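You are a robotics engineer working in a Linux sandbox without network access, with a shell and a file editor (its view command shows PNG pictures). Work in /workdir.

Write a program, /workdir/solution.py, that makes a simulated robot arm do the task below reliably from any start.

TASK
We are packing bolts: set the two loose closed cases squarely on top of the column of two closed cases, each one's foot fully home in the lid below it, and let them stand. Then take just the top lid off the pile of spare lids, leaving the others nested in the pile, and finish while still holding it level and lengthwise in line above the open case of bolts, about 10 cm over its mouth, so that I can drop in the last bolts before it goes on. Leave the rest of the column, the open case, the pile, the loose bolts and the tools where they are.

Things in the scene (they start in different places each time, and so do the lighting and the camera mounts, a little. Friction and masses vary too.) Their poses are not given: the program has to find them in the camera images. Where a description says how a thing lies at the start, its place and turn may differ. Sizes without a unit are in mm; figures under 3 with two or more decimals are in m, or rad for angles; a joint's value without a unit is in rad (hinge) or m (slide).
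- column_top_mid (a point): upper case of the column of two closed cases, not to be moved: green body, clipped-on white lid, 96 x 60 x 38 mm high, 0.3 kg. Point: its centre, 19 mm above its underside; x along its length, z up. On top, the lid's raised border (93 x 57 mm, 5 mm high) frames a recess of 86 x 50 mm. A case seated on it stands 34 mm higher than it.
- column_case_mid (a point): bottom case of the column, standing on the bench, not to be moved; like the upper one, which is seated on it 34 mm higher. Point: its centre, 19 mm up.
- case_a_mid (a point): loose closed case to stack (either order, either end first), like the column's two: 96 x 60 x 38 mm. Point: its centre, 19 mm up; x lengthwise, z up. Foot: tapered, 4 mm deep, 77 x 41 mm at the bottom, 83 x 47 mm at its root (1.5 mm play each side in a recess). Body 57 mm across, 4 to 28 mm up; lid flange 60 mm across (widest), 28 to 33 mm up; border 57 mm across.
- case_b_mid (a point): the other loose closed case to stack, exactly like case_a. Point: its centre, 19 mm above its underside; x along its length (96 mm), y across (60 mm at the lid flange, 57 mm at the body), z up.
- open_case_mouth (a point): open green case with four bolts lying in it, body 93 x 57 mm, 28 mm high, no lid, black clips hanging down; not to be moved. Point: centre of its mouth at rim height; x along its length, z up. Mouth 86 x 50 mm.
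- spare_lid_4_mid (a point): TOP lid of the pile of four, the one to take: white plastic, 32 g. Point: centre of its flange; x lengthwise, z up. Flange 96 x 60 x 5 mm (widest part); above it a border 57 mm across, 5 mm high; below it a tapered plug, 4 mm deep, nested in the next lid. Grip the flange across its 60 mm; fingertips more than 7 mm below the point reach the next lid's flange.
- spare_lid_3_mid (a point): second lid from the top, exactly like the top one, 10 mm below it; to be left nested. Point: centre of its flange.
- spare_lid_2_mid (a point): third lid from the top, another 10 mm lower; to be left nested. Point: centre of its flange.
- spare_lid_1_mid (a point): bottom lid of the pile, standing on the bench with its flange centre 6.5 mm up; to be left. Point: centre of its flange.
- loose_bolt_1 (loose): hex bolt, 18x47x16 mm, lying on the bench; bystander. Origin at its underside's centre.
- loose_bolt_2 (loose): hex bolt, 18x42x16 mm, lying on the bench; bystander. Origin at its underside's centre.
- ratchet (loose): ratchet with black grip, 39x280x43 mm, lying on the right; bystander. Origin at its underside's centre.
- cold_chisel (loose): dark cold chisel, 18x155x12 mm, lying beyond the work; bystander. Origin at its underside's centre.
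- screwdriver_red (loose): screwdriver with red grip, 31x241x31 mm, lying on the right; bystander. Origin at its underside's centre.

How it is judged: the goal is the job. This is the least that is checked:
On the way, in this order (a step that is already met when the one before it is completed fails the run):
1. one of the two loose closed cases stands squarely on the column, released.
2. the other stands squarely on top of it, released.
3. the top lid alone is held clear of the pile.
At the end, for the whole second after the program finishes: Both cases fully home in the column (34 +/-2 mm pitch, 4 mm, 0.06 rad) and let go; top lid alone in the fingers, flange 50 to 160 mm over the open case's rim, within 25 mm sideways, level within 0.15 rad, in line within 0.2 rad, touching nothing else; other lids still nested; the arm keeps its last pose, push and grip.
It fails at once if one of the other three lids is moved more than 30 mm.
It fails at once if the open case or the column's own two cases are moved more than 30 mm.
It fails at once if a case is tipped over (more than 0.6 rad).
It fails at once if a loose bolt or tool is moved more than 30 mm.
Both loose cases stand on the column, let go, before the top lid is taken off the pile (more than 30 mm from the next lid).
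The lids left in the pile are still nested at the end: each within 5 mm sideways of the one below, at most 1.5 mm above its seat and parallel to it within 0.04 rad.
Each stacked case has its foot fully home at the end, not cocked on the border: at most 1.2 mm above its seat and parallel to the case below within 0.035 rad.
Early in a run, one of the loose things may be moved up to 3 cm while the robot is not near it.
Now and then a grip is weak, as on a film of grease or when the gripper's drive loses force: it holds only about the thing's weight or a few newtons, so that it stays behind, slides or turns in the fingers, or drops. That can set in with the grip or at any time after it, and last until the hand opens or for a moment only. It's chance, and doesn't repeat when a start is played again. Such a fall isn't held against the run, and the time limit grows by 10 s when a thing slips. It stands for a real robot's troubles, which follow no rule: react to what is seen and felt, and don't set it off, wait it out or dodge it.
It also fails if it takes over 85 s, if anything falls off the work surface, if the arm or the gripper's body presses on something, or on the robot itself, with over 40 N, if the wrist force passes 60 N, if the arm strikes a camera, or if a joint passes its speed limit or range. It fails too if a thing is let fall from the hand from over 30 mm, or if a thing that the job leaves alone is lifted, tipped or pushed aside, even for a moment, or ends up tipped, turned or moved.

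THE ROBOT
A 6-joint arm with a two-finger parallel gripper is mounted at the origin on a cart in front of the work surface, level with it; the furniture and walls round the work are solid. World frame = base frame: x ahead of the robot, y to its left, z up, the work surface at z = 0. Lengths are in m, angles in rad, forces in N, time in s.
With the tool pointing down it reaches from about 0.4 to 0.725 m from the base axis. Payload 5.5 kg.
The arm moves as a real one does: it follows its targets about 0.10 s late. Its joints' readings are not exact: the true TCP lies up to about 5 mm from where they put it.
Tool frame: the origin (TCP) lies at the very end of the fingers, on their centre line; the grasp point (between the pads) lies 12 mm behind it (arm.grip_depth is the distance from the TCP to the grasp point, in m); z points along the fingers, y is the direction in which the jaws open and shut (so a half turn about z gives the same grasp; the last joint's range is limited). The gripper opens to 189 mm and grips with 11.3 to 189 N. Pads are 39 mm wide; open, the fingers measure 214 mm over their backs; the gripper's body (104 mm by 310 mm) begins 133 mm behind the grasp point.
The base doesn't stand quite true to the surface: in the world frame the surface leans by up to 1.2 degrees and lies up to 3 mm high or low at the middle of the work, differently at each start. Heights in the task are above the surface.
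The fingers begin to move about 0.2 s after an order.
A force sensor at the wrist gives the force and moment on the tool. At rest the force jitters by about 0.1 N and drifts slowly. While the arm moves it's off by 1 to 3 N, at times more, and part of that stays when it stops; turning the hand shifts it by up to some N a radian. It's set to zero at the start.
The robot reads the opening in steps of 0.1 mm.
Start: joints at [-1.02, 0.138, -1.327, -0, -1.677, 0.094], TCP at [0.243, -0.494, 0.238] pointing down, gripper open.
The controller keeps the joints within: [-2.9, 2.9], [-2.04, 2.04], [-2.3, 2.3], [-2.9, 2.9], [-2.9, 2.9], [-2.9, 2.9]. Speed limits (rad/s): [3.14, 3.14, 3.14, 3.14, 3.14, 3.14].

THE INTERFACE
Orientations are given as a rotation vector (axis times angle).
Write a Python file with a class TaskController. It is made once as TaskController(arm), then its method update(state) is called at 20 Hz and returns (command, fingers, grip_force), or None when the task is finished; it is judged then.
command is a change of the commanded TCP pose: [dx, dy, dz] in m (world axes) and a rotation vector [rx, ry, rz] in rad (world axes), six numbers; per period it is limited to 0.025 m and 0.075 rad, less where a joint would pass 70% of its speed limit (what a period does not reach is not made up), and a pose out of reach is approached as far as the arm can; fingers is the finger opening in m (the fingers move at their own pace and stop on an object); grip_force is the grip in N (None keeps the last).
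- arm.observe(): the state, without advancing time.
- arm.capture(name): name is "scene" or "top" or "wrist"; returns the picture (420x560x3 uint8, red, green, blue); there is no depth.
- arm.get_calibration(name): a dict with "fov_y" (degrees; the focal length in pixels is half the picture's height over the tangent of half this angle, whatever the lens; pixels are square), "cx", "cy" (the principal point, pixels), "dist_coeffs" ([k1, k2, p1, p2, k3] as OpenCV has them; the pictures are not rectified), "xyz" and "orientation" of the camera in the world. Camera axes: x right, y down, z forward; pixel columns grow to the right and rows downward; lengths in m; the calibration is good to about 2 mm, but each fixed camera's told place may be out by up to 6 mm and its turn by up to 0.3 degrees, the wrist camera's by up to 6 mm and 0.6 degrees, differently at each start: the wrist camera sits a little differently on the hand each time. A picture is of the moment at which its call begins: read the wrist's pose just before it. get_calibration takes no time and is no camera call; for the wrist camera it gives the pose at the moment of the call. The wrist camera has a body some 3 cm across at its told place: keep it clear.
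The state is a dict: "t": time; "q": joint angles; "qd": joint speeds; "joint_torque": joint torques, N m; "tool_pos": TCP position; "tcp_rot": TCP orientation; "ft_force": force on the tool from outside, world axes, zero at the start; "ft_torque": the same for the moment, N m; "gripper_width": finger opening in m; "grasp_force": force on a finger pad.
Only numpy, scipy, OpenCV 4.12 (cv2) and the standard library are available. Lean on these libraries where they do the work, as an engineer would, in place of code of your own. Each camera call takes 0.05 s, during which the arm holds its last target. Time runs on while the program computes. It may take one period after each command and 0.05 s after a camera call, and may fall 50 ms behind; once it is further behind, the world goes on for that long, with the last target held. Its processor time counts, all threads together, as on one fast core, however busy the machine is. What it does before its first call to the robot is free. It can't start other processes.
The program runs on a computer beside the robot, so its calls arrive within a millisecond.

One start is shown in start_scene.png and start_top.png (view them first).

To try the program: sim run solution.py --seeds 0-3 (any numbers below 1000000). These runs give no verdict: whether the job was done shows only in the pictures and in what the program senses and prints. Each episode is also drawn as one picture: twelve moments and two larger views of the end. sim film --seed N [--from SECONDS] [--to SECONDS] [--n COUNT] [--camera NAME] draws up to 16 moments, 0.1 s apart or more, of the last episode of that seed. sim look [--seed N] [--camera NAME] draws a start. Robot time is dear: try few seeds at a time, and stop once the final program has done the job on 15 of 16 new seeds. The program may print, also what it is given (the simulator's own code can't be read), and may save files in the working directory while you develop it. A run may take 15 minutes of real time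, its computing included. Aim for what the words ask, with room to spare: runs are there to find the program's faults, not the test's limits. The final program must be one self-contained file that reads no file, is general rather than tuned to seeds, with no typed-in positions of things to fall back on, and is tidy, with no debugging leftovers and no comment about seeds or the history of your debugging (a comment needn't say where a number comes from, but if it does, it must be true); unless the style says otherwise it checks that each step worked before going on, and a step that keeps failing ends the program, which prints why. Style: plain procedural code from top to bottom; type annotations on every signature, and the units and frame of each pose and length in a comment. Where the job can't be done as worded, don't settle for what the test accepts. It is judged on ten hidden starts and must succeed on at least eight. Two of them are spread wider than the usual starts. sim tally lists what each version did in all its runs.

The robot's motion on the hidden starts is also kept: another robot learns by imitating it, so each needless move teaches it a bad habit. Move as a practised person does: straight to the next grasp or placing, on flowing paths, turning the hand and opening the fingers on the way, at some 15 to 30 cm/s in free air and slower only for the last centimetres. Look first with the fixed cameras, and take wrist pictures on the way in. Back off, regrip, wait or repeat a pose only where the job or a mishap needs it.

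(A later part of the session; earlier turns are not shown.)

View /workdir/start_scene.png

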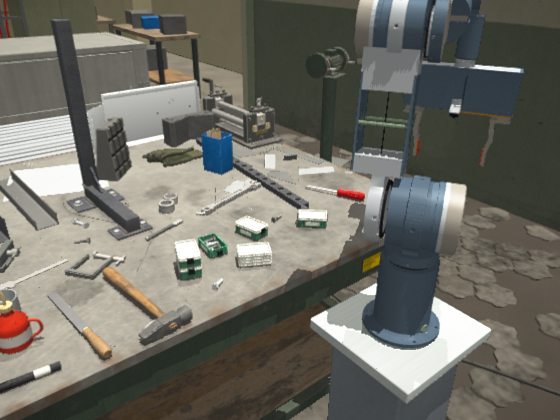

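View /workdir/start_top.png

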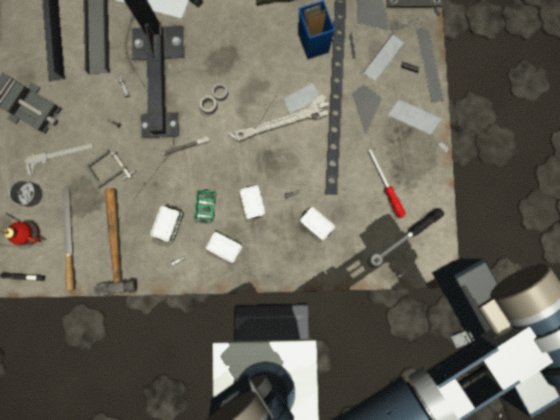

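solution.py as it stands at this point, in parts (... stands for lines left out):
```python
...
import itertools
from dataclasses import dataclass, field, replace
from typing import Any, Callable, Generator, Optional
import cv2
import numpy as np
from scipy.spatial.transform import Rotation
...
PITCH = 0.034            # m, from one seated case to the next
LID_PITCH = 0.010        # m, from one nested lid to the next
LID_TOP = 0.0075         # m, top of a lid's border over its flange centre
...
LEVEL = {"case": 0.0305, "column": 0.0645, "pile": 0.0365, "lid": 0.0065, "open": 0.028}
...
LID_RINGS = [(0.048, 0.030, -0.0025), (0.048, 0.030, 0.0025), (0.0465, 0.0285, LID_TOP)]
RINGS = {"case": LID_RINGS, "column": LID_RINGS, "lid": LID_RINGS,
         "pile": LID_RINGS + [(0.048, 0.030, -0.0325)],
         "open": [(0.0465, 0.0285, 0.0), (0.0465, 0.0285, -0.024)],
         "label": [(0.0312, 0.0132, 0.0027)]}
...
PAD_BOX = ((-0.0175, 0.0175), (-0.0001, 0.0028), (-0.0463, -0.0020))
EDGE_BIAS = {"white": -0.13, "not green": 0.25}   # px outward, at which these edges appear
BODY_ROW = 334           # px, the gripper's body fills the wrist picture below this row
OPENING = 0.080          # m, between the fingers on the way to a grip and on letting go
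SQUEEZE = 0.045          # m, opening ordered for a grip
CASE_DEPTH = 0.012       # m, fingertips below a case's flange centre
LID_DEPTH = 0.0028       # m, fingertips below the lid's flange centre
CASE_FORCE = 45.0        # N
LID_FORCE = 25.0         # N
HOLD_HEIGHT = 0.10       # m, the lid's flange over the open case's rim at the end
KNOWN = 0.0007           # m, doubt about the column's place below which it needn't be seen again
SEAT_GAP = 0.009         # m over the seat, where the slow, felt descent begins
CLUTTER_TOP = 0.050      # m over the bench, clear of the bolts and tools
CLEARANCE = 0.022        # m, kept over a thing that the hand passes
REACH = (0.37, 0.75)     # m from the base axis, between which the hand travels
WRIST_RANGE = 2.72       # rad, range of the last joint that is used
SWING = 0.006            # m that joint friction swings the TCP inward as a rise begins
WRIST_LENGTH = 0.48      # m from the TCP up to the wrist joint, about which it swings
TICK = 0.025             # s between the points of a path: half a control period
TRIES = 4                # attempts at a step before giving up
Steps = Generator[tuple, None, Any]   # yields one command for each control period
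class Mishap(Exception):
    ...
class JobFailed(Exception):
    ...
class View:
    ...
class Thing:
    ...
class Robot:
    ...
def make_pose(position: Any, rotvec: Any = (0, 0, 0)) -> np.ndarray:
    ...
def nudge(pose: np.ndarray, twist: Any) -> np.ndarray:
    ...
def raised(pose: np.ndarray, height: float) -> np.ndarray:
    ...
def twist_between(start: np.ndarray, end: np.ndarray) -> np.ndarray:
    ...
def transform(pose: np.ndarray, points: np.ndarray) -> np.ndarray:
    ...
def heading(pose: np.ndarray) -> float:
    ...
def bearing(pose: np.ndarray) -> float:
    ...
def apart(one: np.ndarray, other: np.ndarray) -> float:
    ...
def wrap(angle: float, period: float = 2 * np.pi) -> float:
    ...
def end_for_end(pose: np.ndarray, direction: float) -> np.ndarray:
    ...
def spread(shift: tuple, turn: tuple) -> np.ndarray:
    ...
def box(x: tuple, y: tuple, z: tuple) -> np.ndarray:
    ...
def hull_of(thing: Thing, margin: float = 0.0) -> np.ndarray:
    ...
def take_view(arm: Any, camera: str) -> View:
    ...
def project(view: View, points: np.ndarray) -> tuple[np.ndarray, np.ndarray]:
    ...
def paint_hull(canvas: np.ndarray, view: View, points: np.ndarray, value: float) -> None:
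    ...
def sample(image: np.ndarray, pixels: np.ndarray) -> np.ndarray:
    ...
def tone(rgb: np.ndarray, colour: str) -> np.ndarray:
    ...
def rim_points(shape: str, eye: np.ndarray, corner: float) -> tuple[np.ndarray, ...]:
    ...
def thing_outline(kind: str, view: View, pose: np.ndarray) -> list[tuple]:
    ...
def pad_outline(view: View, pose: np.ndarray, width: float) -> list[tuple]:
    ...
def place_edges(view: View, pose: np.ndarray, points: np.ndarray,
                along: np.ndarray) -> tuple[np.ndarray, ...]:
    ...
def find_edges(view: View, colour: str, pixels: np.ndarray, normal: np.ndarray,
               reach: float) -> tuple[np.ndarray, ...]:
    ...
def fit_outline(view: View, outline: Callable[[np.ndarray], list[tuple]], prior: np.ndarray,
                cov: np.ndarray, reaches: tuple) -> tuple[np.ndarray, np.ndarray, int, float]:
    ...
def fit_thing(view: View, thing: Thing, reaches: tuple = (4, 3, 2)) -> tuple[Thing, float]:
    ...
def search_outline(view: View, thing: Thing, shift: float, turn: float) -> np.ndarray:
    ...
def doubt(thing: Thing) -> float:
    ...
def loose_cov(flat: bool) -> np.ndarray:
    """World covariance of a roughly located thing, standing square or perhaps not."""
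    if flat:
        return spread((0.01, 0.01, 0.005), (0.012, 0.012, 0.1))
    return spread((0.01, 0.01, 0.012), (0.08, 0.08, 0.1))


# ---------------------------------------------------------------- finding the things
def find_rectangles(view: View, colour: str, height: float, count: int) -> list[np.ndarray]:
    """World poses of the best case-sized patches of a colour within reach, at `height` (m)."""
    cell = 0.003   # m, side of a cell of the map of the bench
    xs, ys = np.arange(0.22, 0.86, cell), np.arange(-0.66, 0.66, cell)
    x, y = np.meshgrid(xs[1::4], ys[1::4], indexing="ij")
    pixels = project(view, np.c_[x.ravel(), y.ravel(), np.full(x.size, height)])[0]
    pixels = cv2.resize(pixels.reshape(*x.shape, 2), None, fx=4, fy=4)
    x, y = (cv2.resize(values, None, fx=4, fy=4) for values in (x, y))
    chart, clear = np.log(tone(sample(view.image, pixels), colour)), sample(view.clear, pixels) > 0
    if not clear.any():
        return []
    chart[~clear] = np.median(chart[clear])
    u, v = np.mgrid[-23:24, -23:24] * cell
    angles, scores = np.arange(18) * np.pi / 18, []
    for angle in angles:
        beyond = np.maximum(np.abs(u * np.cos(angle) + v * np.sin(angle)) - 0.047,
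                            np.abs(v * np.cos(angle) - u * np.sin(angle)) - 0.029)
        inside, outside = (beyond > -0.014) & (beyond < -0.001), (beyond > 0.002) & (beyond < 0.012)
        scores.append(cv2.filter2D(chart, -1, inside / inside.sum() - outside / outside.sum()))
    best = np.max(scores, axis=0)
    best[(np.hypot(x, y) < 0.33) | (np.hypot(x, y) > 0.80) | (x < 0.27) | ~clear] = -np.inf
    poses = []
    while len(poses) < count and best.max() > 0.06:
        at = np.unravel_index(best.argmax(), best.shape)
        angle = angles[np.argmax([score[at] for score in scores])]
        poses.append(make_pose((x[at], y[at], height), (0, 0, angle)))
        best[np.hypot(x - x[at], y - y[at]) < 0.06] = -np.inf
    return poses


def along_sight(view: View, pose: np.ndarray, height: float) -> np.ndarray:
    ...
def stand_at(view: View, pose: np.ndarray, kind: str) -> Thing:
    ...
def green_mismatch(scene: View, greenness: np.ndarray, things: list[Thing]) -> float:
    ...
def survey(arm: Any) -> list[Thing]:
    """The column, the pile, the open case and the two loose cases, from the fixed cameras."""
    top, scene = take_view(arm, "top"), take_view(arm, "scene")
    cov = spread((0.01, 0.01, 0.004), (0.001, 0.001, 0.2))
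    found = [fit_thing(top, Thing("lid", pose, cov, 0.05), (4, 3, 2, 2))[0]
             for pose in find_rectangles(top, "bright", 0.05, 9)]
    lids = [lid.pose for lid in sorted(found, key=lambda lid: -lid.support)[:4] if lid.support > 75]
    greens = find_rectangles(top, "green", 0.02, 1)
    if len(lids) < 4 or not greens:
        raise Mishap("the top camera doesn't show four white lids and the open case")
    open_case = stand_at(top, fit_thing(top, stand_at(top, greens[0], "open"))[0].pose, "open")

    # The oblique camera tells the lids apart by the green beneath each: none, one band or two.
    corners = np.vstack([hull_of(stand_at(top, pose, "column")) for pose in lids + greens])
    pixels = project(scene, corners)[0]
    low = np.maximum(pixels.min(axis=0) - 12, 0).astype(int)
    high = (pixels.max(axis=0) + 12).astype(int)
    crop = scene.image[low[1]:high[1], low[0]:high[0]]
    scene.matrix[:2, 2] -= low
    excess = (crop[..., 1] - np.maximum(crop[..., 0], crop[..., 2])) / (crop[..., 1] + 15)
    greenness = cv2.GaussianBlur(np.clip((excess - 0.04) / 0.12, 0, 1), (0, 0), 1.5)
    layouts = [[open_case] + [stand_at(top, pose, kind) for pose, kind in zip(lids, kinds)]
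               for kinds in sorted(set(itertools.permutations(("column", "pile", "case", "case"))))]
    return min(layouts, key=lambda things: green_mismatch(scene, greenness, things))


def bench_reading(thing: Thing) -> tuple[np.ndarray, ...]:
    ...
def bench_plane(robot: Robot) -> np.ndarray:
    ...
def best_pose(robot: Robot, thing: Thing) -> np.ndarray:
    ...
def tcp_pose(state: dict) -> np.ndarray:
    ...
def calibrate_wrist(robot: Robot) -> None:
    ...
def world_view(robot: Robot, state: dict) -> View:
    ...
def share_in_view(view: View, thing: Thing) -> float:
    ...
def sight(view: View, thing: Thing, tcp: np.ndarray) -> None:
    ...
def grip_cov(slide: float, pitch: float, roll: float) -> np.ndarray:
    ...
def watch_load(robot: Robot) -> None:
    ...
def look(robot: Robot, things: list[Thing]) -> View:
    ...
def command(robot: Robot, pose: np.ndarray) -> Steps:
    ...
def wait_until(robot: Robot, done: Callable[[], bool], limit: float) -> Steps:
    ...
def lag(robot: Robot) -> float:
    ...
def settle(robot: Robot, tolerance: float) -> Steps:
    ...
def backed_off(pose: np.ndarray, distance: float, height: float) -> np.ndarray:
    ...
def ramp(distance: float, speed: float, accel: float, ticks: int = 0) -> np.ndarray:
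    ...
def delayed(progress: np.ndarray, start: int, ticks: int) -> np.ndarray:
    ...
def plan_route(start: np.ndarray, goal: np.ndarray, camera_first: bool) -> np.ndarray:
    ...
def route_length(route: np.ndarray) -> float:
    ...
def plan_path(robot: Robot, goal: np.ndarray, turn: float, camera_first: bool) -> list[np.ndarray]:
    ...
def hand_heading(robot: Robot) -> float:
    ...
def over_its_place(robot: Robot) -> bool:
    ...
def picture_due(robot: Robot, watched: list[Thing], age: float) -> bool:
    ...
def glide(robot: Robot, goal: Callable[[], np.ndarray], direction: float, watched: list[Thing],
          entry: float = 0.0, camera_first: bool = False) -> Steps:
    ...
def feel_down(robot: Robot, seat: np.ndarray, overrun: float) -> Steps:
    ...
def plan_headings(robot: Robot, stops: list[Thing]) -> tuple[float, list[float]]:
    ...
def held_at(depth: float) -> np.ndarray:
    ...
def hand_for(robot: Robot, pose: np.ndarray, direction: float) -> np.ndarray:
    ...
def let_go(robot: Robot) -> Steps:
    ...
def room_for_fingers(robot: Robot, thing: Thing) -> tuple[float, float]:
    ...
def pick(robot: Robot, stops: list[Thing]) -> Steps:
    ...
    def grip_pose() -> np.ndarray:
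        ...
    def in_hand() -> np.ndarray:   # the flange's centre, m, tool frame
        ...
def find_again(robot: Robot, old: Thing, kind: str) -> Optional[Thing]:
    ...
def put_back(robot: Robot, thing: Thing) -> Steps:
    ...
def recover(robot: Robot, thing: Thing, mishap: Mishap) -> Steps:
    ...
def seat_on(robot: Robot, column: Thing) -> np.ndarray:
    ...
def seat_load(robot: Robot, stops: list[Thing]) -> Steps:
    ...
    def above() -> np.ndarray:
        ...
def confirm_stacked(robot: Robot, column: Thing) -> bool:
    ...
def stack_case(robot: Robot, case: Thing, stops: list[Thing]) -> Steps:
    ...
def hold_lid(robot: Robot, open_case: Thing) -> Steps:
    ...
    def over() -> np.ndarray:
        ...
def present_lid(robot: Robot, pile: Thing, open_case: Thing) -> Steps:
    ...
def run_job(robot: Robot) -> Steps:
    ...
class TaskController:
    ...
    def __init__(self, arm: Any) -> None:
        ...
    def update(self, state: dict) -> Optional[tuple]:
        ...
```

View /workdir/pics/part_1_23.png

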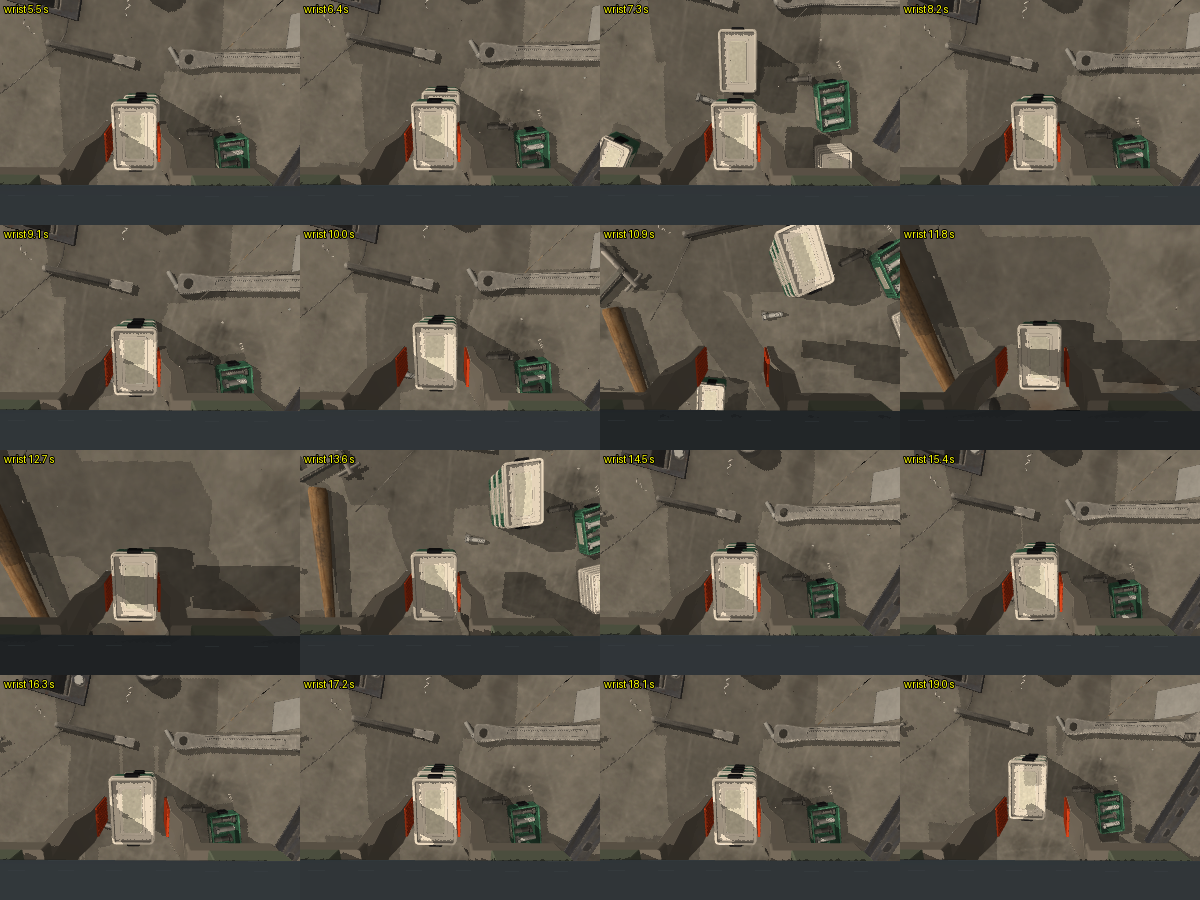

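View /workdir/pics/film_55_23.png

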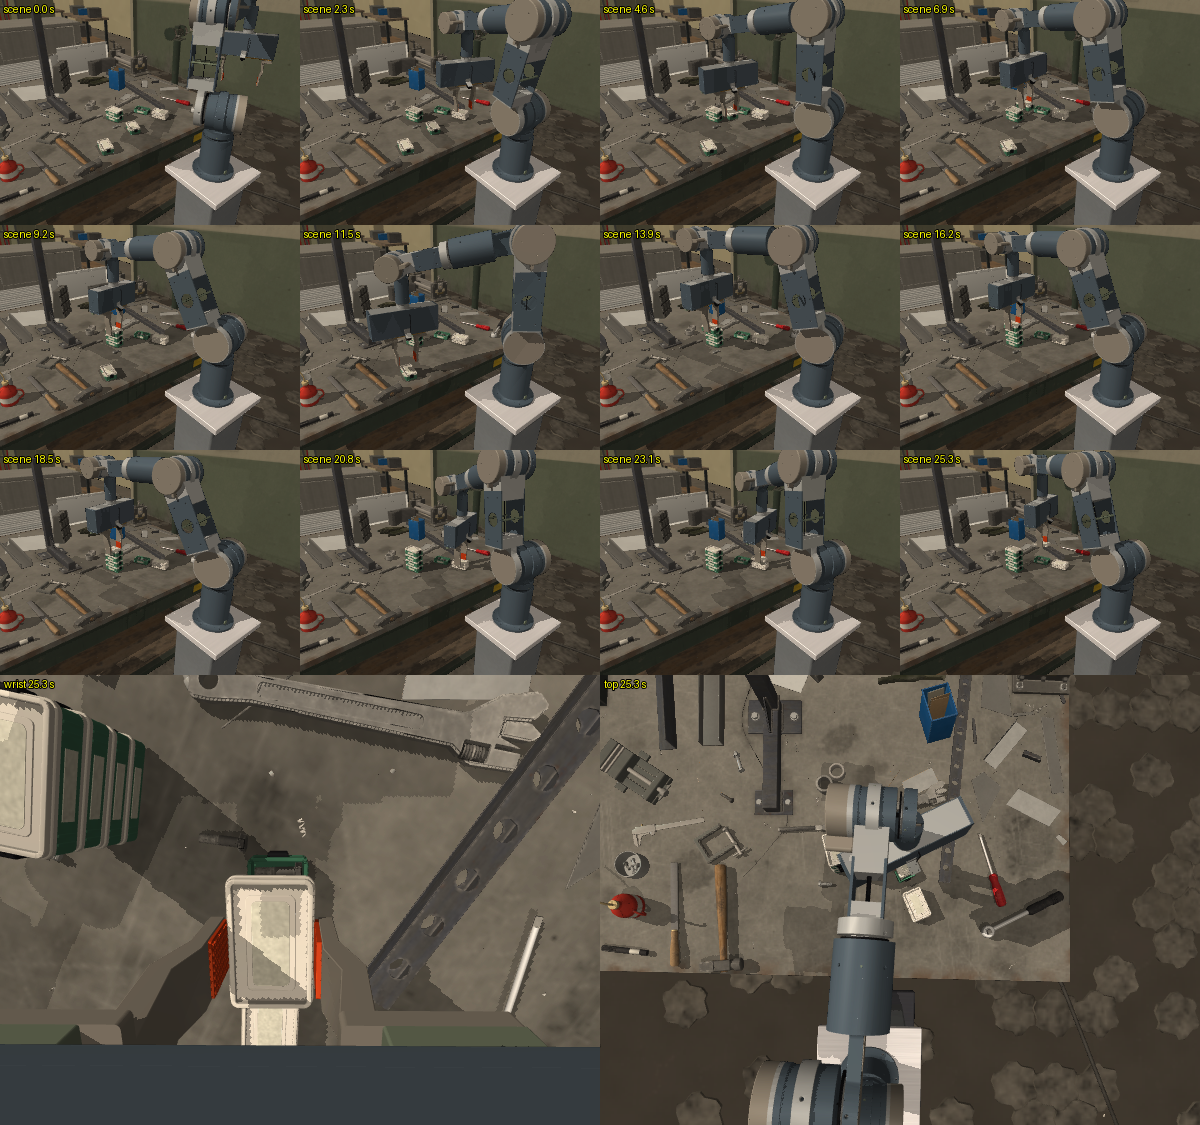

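```bash
cd /workdir && cat dev/ov.py; cat dev/inhand.py
```

```text
import sys; sys.path.insert(0,'/workdir/dev'); sys.path.insert(0,'/workdir')
from ev import *; import solution as S, cv2
class A:
    def __init__(s,p): s.p=p
    def get_calibration(s,n): return s.p[2]
    def capture(s,n): return s.p[3]
    def observe(s): return s.p[1]
def show(p): return np.r_[p[:3,3]*1e3, np.degrees([p[0,2],p[1,2],S.heading(p)])]
def overlay(a,i,kind,x,load_=True,Z=6):
    L=load(a); a0=A(L['pics'][2]); r=S.Robot(a0,a0.observe(),None); S.calibrate_wrist(r); a0.p=L['pics'][i]
    r.wrist.image=a0.p[3].astype('f4')
    if load_: r.load=S.Thing('case',S.held_at(.0113),None,.0305)
    v=S.world_view(r,a0.p[1]); t=S.Thing(kind,S.make_pose(np.array(x[:3])/1e3,(0,0,np.radians(x[3]))),4*S.loose_cov(True),0)
    f,sh=S.fit_thing(v,t); m=f.support; print(a,i,show(f.pose),m,round(sh,2)); p=f.pose
    im=cv2.resize(v.image[...,::-1]*(0.7+0.3*v.clear[...,None]),None,fx=Z,fy=Z,interpolation=cv2.INTER_CUBIC).clip(0,255).astype('uint8')
    for col,pt,al,w in S.thing_outline(kind,v,p):
        px,nm,_=S.place_edges(v,p,pt,al); o,f,c=S.find_edges(v,col,px,nm,2)
        for a_,b,ff in zip(px,px+o[:,None]*nm,f):
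            cv2.circle(im,tuple(np.round((a_+.5)*Z-.5).astype(int)),2,(255,0,0),-1)
            if ff: cv2.circle(im,tuple(np.round((b+.5)*Z-.5).astype(int)),2,(0,0,255),-1)
    return cv2.getRectSubPix(im,(660,840),tuple(px.mean(0)*Z))
def sheet(ims):
    while len(ims)%3: ims.append(ims[0]*0)
    cv2.imwrite('/workdir/dev/m.png',np.vstack([np.hstack(ims[i:i+3]) for i in range(0,len(ims),3)]))
if __name__=='__main__':
    c=(417.3,-98.3,60,103.6); d=(681,168,61.2,-4.6)
    sheet([overlay('224320351',i,'column',c) for i in (8,9,12,13)]+[overlay('224302874',i,'column',d) for i in (9,10)])
import sys; sys.path.insert(0,'/workdir/dev'); sys.path.insert(0,'/workdir')
from ov import *
for a in sys.argv[1:]:
    L=load(a); a0=A(L['pics'][2]); r=S.Robot(a0,a0.observe(),None); S.calibrate_wrist(r)
    g=[(float(e.split()[0]),e.split()[2]) for e in L['ev'] if 'GRIP' in e]+[(99,'')]
    for (t0,k),(t1,_) in zip(g,g[1:]):
        k='case' if k=='case' else 'lid'; P=[];Q=[]
        for p in L['pics']:
            if t0+(1 if k=='lid' else 0)<p[1]['t']<t1 and .055<p[1]['gripper_width']<.061:
                r.wrist.image=p[3].astype('f4'); H=S.held_at(.0113 if k=='case' else .002)
                f,sh=S.fit_thing(r.wrist,S.Thing(k,H,S.grip_cov(.006,.1,.08),0),(10,6,3,2,2)); s,sh2=S.fit_thing(r.wrist,S.Thing(k,H,S.grip_cov(.0005,.005,.005),0),(2,2))
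                P.append(show(f.pose)[:5]); Q.append((f.support/s.support,sh,sh2))
        if P: Q=np.array(Q); print(a,k,len(P),np.median(P,0),np.std(P,0),'ratio max %.2f share min %.2f %.2f'%(Q[:,0].max(),Q[:,1].min(),Q[:,2].min()))
```

```bash
cd /workdir && cat > dev/hand.py <<'EOF'
import sys; sys.path.insert(0,'/workdir/dev'); sys.path.insert(0,'/workdir')
from ov import *
def hand(a,t,kind='case',Z=5):
    L=load(a); a0=A(L['pics'][2]); r=S.Robot(a0,a0.observe(),None); S.calibrate_wrist(r)
    p=min(L['pics'][3:],key=lambda p:abs(p[1]['t']-t)); v=r.wrist; v.image=p[3].astype('f4')
    P=S.held_at(.0125 if kind=='case' else .002)
    f,sh=S.fit_thing(v,S.Thing(kind,P,S.grip_cov(.006,.1,.08),0),(10,6,3,2,2)); print(show(f.pose),f.support,sh,'cam',v.pose[:3,3]*1e3)
    im=cv2.resize(v.image[...,::-1],None,fx=Z,fy=Z,interpolation=cv2.INTER_CUBIC).clip(0,255).astype('uint8')
    for col,pt,al,w in S.thing_outline(kind,v,P):
        px,nm,_=S.place_edges(v,P,pt,al); o,f,c=S.find_edges(v,col,px,nm,2)
        for a_,b,ff in zip(px,px+o[:,None]*nm,f):
            cv2.circle(im,tuple(np.round((a_+.5)*Z-.5).astype(int)),2,(255,0,0),-1)
            if ff: cv2.circle(im,tuple(np.round((b+.5)*Z-.5).astype(int)),2,(0,0,255),-1)
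    return cv2.getRectSubPix(im,(620,780),tuple(px.mean(0)*Z))
sheet([hand('225694478',t) for t in (4.2,7.46,14.17)])
EOF
python3 dev/hand.py; python3 dev/inhand.py 225476929 225490676 225484225 225480986 225694478 225695212
```

View /workdir/dev/m.png

```text
[  0.4  -0.4 -12.1   0.6  -1.4  -0.3] 138 0.9272727272727272 cam [  91.3   20.2 -239.1]
[ -0.   -0.7 -11.    1.5  -1.6  -0.4] 134 0.8363636363636363 cam [  91.3   20.2 -239.1]
[ -0.3  -0.7 -11.    2.3   0.1  -0.3] 125 0.8310502283105022 cam [  91.3   20.2 -239.1]
225476929 case 6 [  0.1  -0.1 -11.7   0.2  -0. ] [0.1 0.  0.4 0.3 0.4] ratio max 1.02 share min 0.78 0.78
225476929 case 5 [ -0.   -0.1 -11.2   0.4  -1.4] [0.1 0.  0.2 0.2 0.5] ratio max 1.07 share min 0.80 0.78
225476929 lid 2 [-0.  -0.1 -1.3  0.3  0. ] [0.  0.  0.1 0.1 0.7] ratio max 1.00 share min 0.81 0.82
225490676 case 6 [  0.1  -0.  -11.6   1.1   0.3] [0.  0.  0.1 0.1 0.1] ratio max 1.00 share min 0.96 0.95
225490676 case 3 [ -0.6  -0.  -11.3   0.6  -0.6] [0.  0.  0.  0.1 0.2] ratio max 1.03 share min 0.89 0.89
225490676 lid 5 [-0.8 -0.  -1.3  0.4  0.4] [0.1 0.  0.2 0.3 0.2] ratio max 1.02 share min 0.91 0.90
225484225 case 8 [ -0.2   0.  -12.8   0.4   0.2] [0.1 0.  0.4 0.5 0.5] ratio max 1.04 share min 0.74 0.74
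225484225 case 6 [ -0.3   0.1 -11.5  -0.1  -0.2] [2.  0.  1.  3.1 0.7] ratio max 1.01 share min 0.64 0.83
225484225 lid 5 [-0.4  0.1 -3.  -0.2 -0.7] [1.3 0.  0.6 3.6 0.4] ratio max 1.09 share min 0.68 0.72
225480986 case 7 [ -0.3   0.  -10.6  -0.1  -0.9] [0.1 0.  0.3 0.2 0.1] ratio max 1.02 share min 0.95 0.92
225480986 case 3 [ -0.1   0.  -11.2   1.1  -0.1] [0.  0.  0.1 0.3 0.4] ratio max 1.01 share min 0.86 0.86
225480986 lid 5 [-1.2 -0.  -0.3 -0.4  0.5] [0.1 0.  0.1 0.1 0.1] ratio max 1.01 share min 0.91 0.91
225694478 case 15 [ -0.   -0.6 -11.1   1.4  -1.5] [0.2 0.1 0.6 0.5 0.2] ratio max 1.09 share min 0.81 0.70
225694478 case 6 [ -0.1  -0.7 -11.5   1.8   0.1] [0.2 0.1 0.6 0.5 0.3] ratio max 1.12 share min 0.82 0.67
225694478 case 1 [-2.4 -0.7 -5.4  4.5 -1. ] [0. 0. 0. 0. 0.] ratio max 1.42 share min 0.87 0.49
225694478 lid 1 [ 0.8 -0.5  1.8 -9.   2.1] [0. 0. 0. 0. 0.] ratio max 0.86 share min 0.76 0.81
225695212 case 15 [ -0.4  -0.  -10.4  -0.2  -0.7] [0.3 0.  1.5 2.1 2.3] ratio max 1.83 share min 0.78 0.36
225695212 case 6 [ -1.    0.  -10.6   0.1  -0.8] [0.  0.  0.2 0.1 0.2] ratio max 1.01 share min 0.85 0.86
225695212 lid 2 [-1.4 -0.  -1.   0.3 -0.7] [0.1 0.  0.2 0.2 0.3] ratio max 1.00 share min 0.79 0.79
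```

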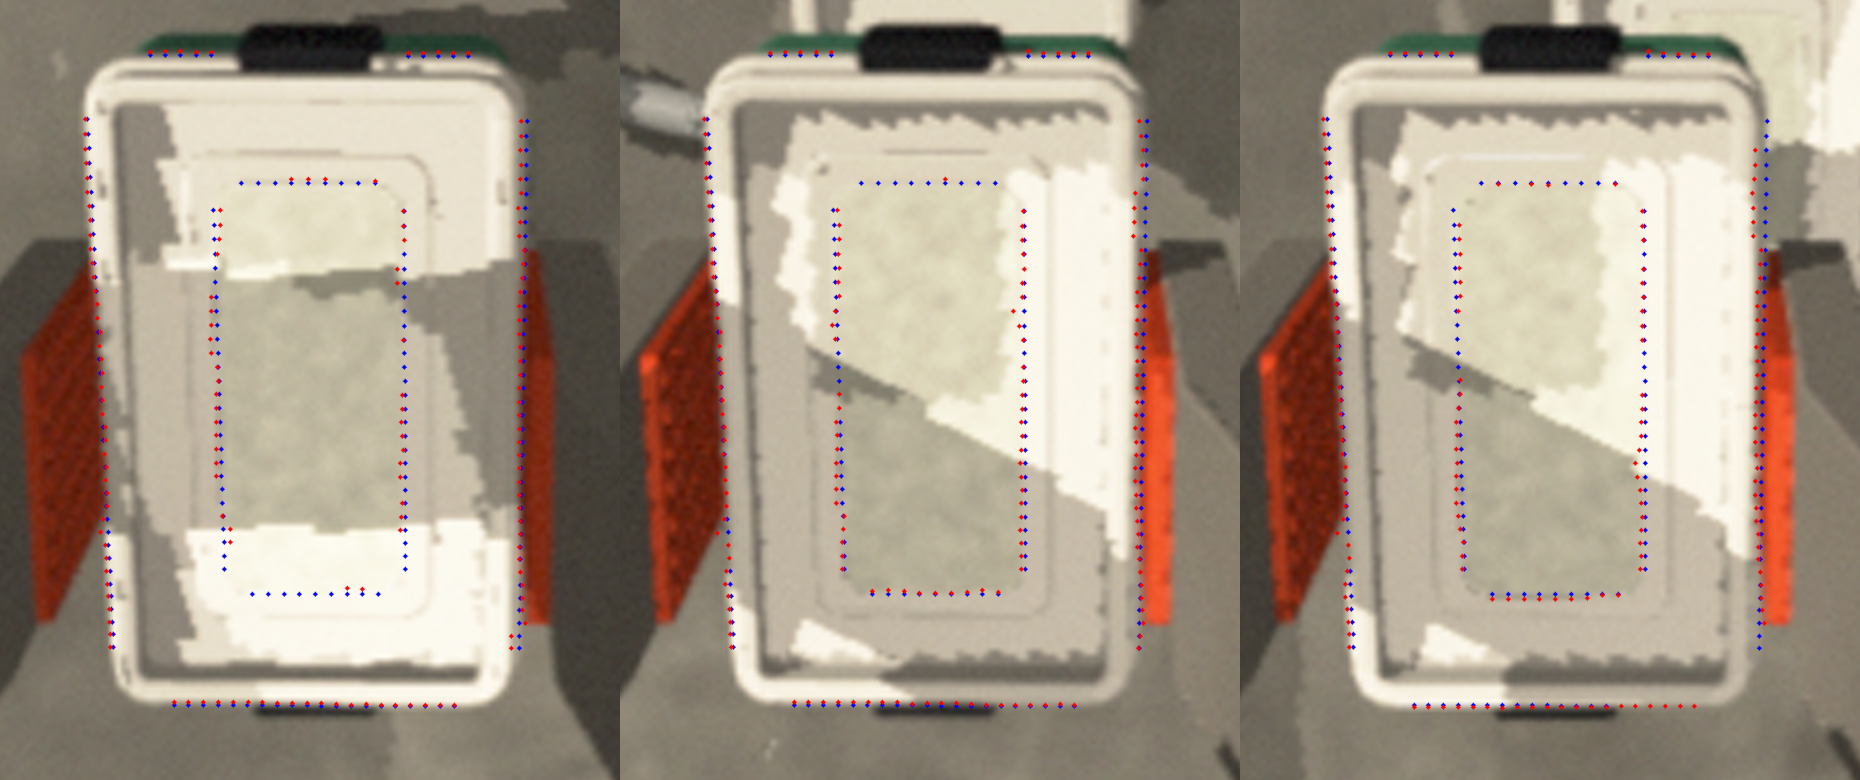

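```bash
cd /workdir && cat dev/sv.py; cat > dev/sv2.py <<'EOF'
import sys; sys.path.insert(0,'/workdir/dev'); sys.path.insert(0,'/workdir')
import pickle,glob,numpy as np,solution as S,cv2,re,inspect
np.set_printoptions(precision=2,suppress=True,linewidth=200)
src=inspect.getsource(S.find_rectangles).replace("poses.append(make_pose((x[at], y[at], height), (0, 0, angle)))","poses.append((make_pose((x[at], y[at], height), (0, 0, angle)),best[at]))")
ns=dict(vars(S)); exec(src,ns)
for f in sorted(glob.glob('dev/s_*.pkl')):
    d=pickle.load(open(f,'rb'))
    class A:
        def get_calibration(s,n): return d[n][0] if isinstance(d[n][0],dict) else d[n][1]
        def capture(s,n): return d[n][1] if isinstance(d[n][0],dict) else d[n][0]
    top=S.take_view(A(),'top'); cov=S.spread((0.01,0.01,0.004),(0.001,0.001,0.2)); o=[]
    for p,sc in ns['find_rectangles'](top,'bright',0.05,9):
        t,sh=S.fit_thing(top,S.Thing('lid',p,cov,0.05),(4,3,2,2)); o.append((t.support,sc,sh,p[0,3],p[1,3]))
    o.sort(reverse=True)
    print(f[-6:-4],' | '.join('%d %.2f'%x[:2]+(' (%.2f %.2f)'%x[3:] if i>=3 else '') for i,x in enumerate(o[:7])))
EOF
python3 dev/sv2.py
```

```text
import sys; sys.path.insert(0,'.')
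import solution as S, pickle,glob,time,numpy as np,cv2
np.set_printoptions(precision=0,suppress=True,linewidth=200)
class A:
    def __init__(s,d): s.d=d
    def get_calibration(s,n): return s.d[n][1]
    def capture(s,n): return s.d[n][0]
    def observe(s): return s.d['st']
gm=S.green_mismatch; G=[]
def g2(*a): r=gm(*a); G.append(r); return r
S.green_mismatch=g2
ft=S.fit_thing; F=[]
def f2(*a): r=ft(*a); F.append(r[0].support); return r
S.fit_thing=f2; ims=[]; ims2=[]
for f in sorted(glob.glob('dev/s_*')):
    a=A(pickle.load(open(f,'rb'))); G.clear(); F.clear(); t=time.time()
    try: th=S.survey(a)
    except S.Mishap as e: th=[]; print(e)
    r=S.Robot(a,a.observe(),S.tcp_pose(a.observe())); S.calibrate_wrist(r)
    print(f[6:8],'%.2f'%(time.time()-t),F,np.sort(G)[:2],r.wrist.pose[:3,3]*1e3,'r',np.array([np.hypot(*x.pose[:2,3]) for x in th])*1e3)
    for cam,out,sl in(('top',ims,np.s_[130:300,130:430]),('scene',ims2,np.s_[160:330,130:430])):
        v=S.take_view(a,cam); im=v.image[...,::-1].astype('uint8').copy()
        for x in th:
            u=S.project(v,x.pose[None,:3,3])[0][0].astype(int); cv2.putText(im,{'case':'c','column':'T','pile':'P','open':'o'}[x.kind],(u[0]-4,u[1]+4),0,.45,(0,0,255),1)
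        im=im[sl].copy(); cv2.putText(im,f[6:8],(2,14),0,.5,(0,255,255),1); out.append(im)
g=lambda I:np.vstack([np.hstack(I[i:i+6]) for i in range(0,len(I),6)])
while len(ims)%6: ims.append(ims[0]*0); ims2.append(ims[0]*0)
cv2.imwrite('dev/m.png',np.vstack([g(ims),g(ims2)]))
00 124 0.60 | 124 0.49 | 122 0.59 | 122 0.52 (0.46 0.30) | 63 0.36 (0.43 -0.56) | 62 0.43 (0.32 -0.63) | 54 0.24 (0.34 0.63)
01 124 0.62 | 124 0.56 | 118 0.47 | 116 0.51 (0.57 0.18) | 62 0.44 (0.30 -0.63) | 45 0.27 (0.45 -0.56) | 40 0.25 (0.57 -0.56)
02 124 0.60 | 124 0.57 | 115 0.60 | 93 0.55 (0.42 -0.24) | 84 0.55 (0.30 -0.61) | 52 0.30 (0.34 0.63) | 50 0.36 (0.44 -0.57)
03 124 0.53 | 124 0.52 | 124 0.48 | 124 0.47 (0.52 -0.34) | 65 0.28 (0.30 -0.63) | 60 0.27 (0.44 -0.49) | 56 0.35 (0.40 -0.54)
04 124 0.49 | 124 0.44 | 124 0.43 | 124 0.43 (0.58 0.20) | 62 0.51 (0.30 -0.63) | 49 0.28 (0.33 0.63) | 45 0.30 (0.57 -0.47)
05 124 0.56 | 124 0.47 | 124 0.46 | 124 0.42 (0.68 0.12) | 72 0.50 (0.30 -0.61) | 43 0.34 (0.53 -0.57) | 40 0.37 (0.40 -0.55)
06 124 0.49 | 124 0.47 | 124 0.42 | 119 0.47 (0.69 0.06) | 92 0.51 (0.31 -0.62) | 56 0.24 (0.33 0.52) | 51 0.28 (0.42 -0.57)
07 124 0.57 | 124 0.54 | 124 0.50 | 124 0.50 (0.57 -0.05) | 45 0.33 (0.58 -0.49) | 45 0.30 (0.51 -0.57) | 40 0.31 (0.40 -0.55)
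08 124 0.56 | 124 0.51 | 124 0.49 | 124 0.48 (0.50 0.03) | 62 0.48 (0.32 -0.64) | 49 0.25 (0.34 0.63) | 48 0.26 (0.41 -0.41)
09 124 0.59 | 124 0.56 | 124 0.51 | 124 0.50 (0.50 0.16) | 62 0.57 (0.31 -0.62) | 48 0.29 (0.43 -0.57) | 48 0.26 (0.34 0.63)
10 124 0.47 | 124 0.46 | 121 0.44 | 119 0.53 (0.48 -0.30) | 52 0.38 (0.32 -0.65) | 49 0.32 (0.42 -0.57) | 43 0.28 (0.54 -0.57)
11 124 0.64 | 124 0.61 | 124 0.60 | 109 0.56 (0.55 0.20) | 65 0.24 (0.34 0.61) | 62 0.49 (0.32 -0.65) | 48 0.30 (0.42 -0.57)
12 124 0.49 | 124 0.43 | 124 0.43 | 122 0.43 (0.51 0.36) | 83 0.43 (0.31 -0.62) | 45 0.35 (0.45 -0.57) | 40 0.27 (0.40 -0.53)
13 124 0.53 | 124 0.51 | 124 0.50 | 124 0.49 (0.66 -0.10) | 62 0.30 (0.28 -0.61) | 51 0.27 (0.42 -0.57) | 45 0.23 (0.56 -0.57)
14 124 0.53 | 124 0.48 | 124 0.43 | 122 0.53 (0.59 0.27) | 62 0.32 (0.33 -0.63) | 56 0.33 (0.36 -0.47) | 45 0.32 (0.47 -0.57)
15 124 0.44 | 124 0.40 | 124 0.37 | 117 0.37 (0.61 0.13) | 76 0.48 (0.33 -0.65) | 45 0.27 (0.57 -0.56) | 42 0.33 (0.55 -0.45)
16 124 0.51 | 124 0.49 | 124 0.47 | 124 0.46 (0.43 0.25) | 62 0.55 (0.32 -0.64) | 57 0.25 (0.35 0.53) | 51 0.26 (0.33 0.62)
17 124 0.60 | 124 0.54 | 121 0.54 | 118 0.55 (0.63 0.15) | 66 0.49 (0.31 -0.62) | 45 0.20 (0.33 0.63) | 42 0.19 (0.45 -0.36)
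18 124 0.54 | 121 0.55 | 120 0.56 | 116 0.49 (0.68 0.24) | 62 0.32 (0.39 -0.36) | 62 0.27 (0.34 -0.62) | 46 0.41 (0.44 -0.56)
19 124 0.55 | 124 0.53 | 124 0.50 | 124 0.49 (0.46 0.13) | 67 0.29 (0.43 -0.45) | 64 0.41 (0.32 -0.60) | 52 0.42 (0.43 -0.56)
20 120 0.54 | 115 0.52 | 108 0.50 | 105 0.42 (0.46 -0.28) | 64 0.25 (0.46 0.51) | 62 0.57 (0.29 -0.65) | 47 0.25 (0.46 -0.58)
21 124 0.58 | 124 0.51 | 121 0.55 | 114 0.40 (0.41 0.30) | 62 0.48 (0.31 -0.63) | 54 0.33 (0.46 -0.55) | 48 0.29 (0.55 -0.55)
22 124 0.51 | 124 0.47 | 124 0.44 | 116 0.54 (0.41 -0.19) | 62 0.50 (0.31 -0.63) | 53 0.27 (0.34 0.63) | 53 0.26 (0.35 0.53)
23 124 0.59 | 123 0.58 | 120 0.66 | 118 0.55 (0.43 0.31) | 66 0.25 (0.36 0.61) | 62 0.33 (0.32 -0.64) | 50 0.29 (0.51 -0.42)
24 124 0.51 | 123 0.44 | 121 0.44 | 118 0.44 (0.38 -0.19) | 62 0.56 (0.32 -0.61) | 53 0.31 (0.33 0.64) | 52 0.26 (0.34 0.54)
25 124 0.55 | 124 0.55 | 124 0.54 | 116 0.54 (0.37 -0.23) | 68 0.21 (0.35 0.61) | 62 0.43 (0.31 -0.64) | 45 0.29 (0.46 -0.41)
26 124 0.49 | 124 0.48 | 124 0.47 | 115 0.49 (0.50 -0.10) | 64 0.42 (0.28 -0.61) | 56 0.33 (0.48 -0.57) | 55 0.30 (0.56 -0.44)
27 124 0.59 | 124 0.58 | 124 0.57 | 124 0.52 (0.51 0.17) | 47 0.47 (0.31 -0.61) | 40 0.28 (0.57 -0.47) | 36 0.33 (0.36 -0.66)
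```

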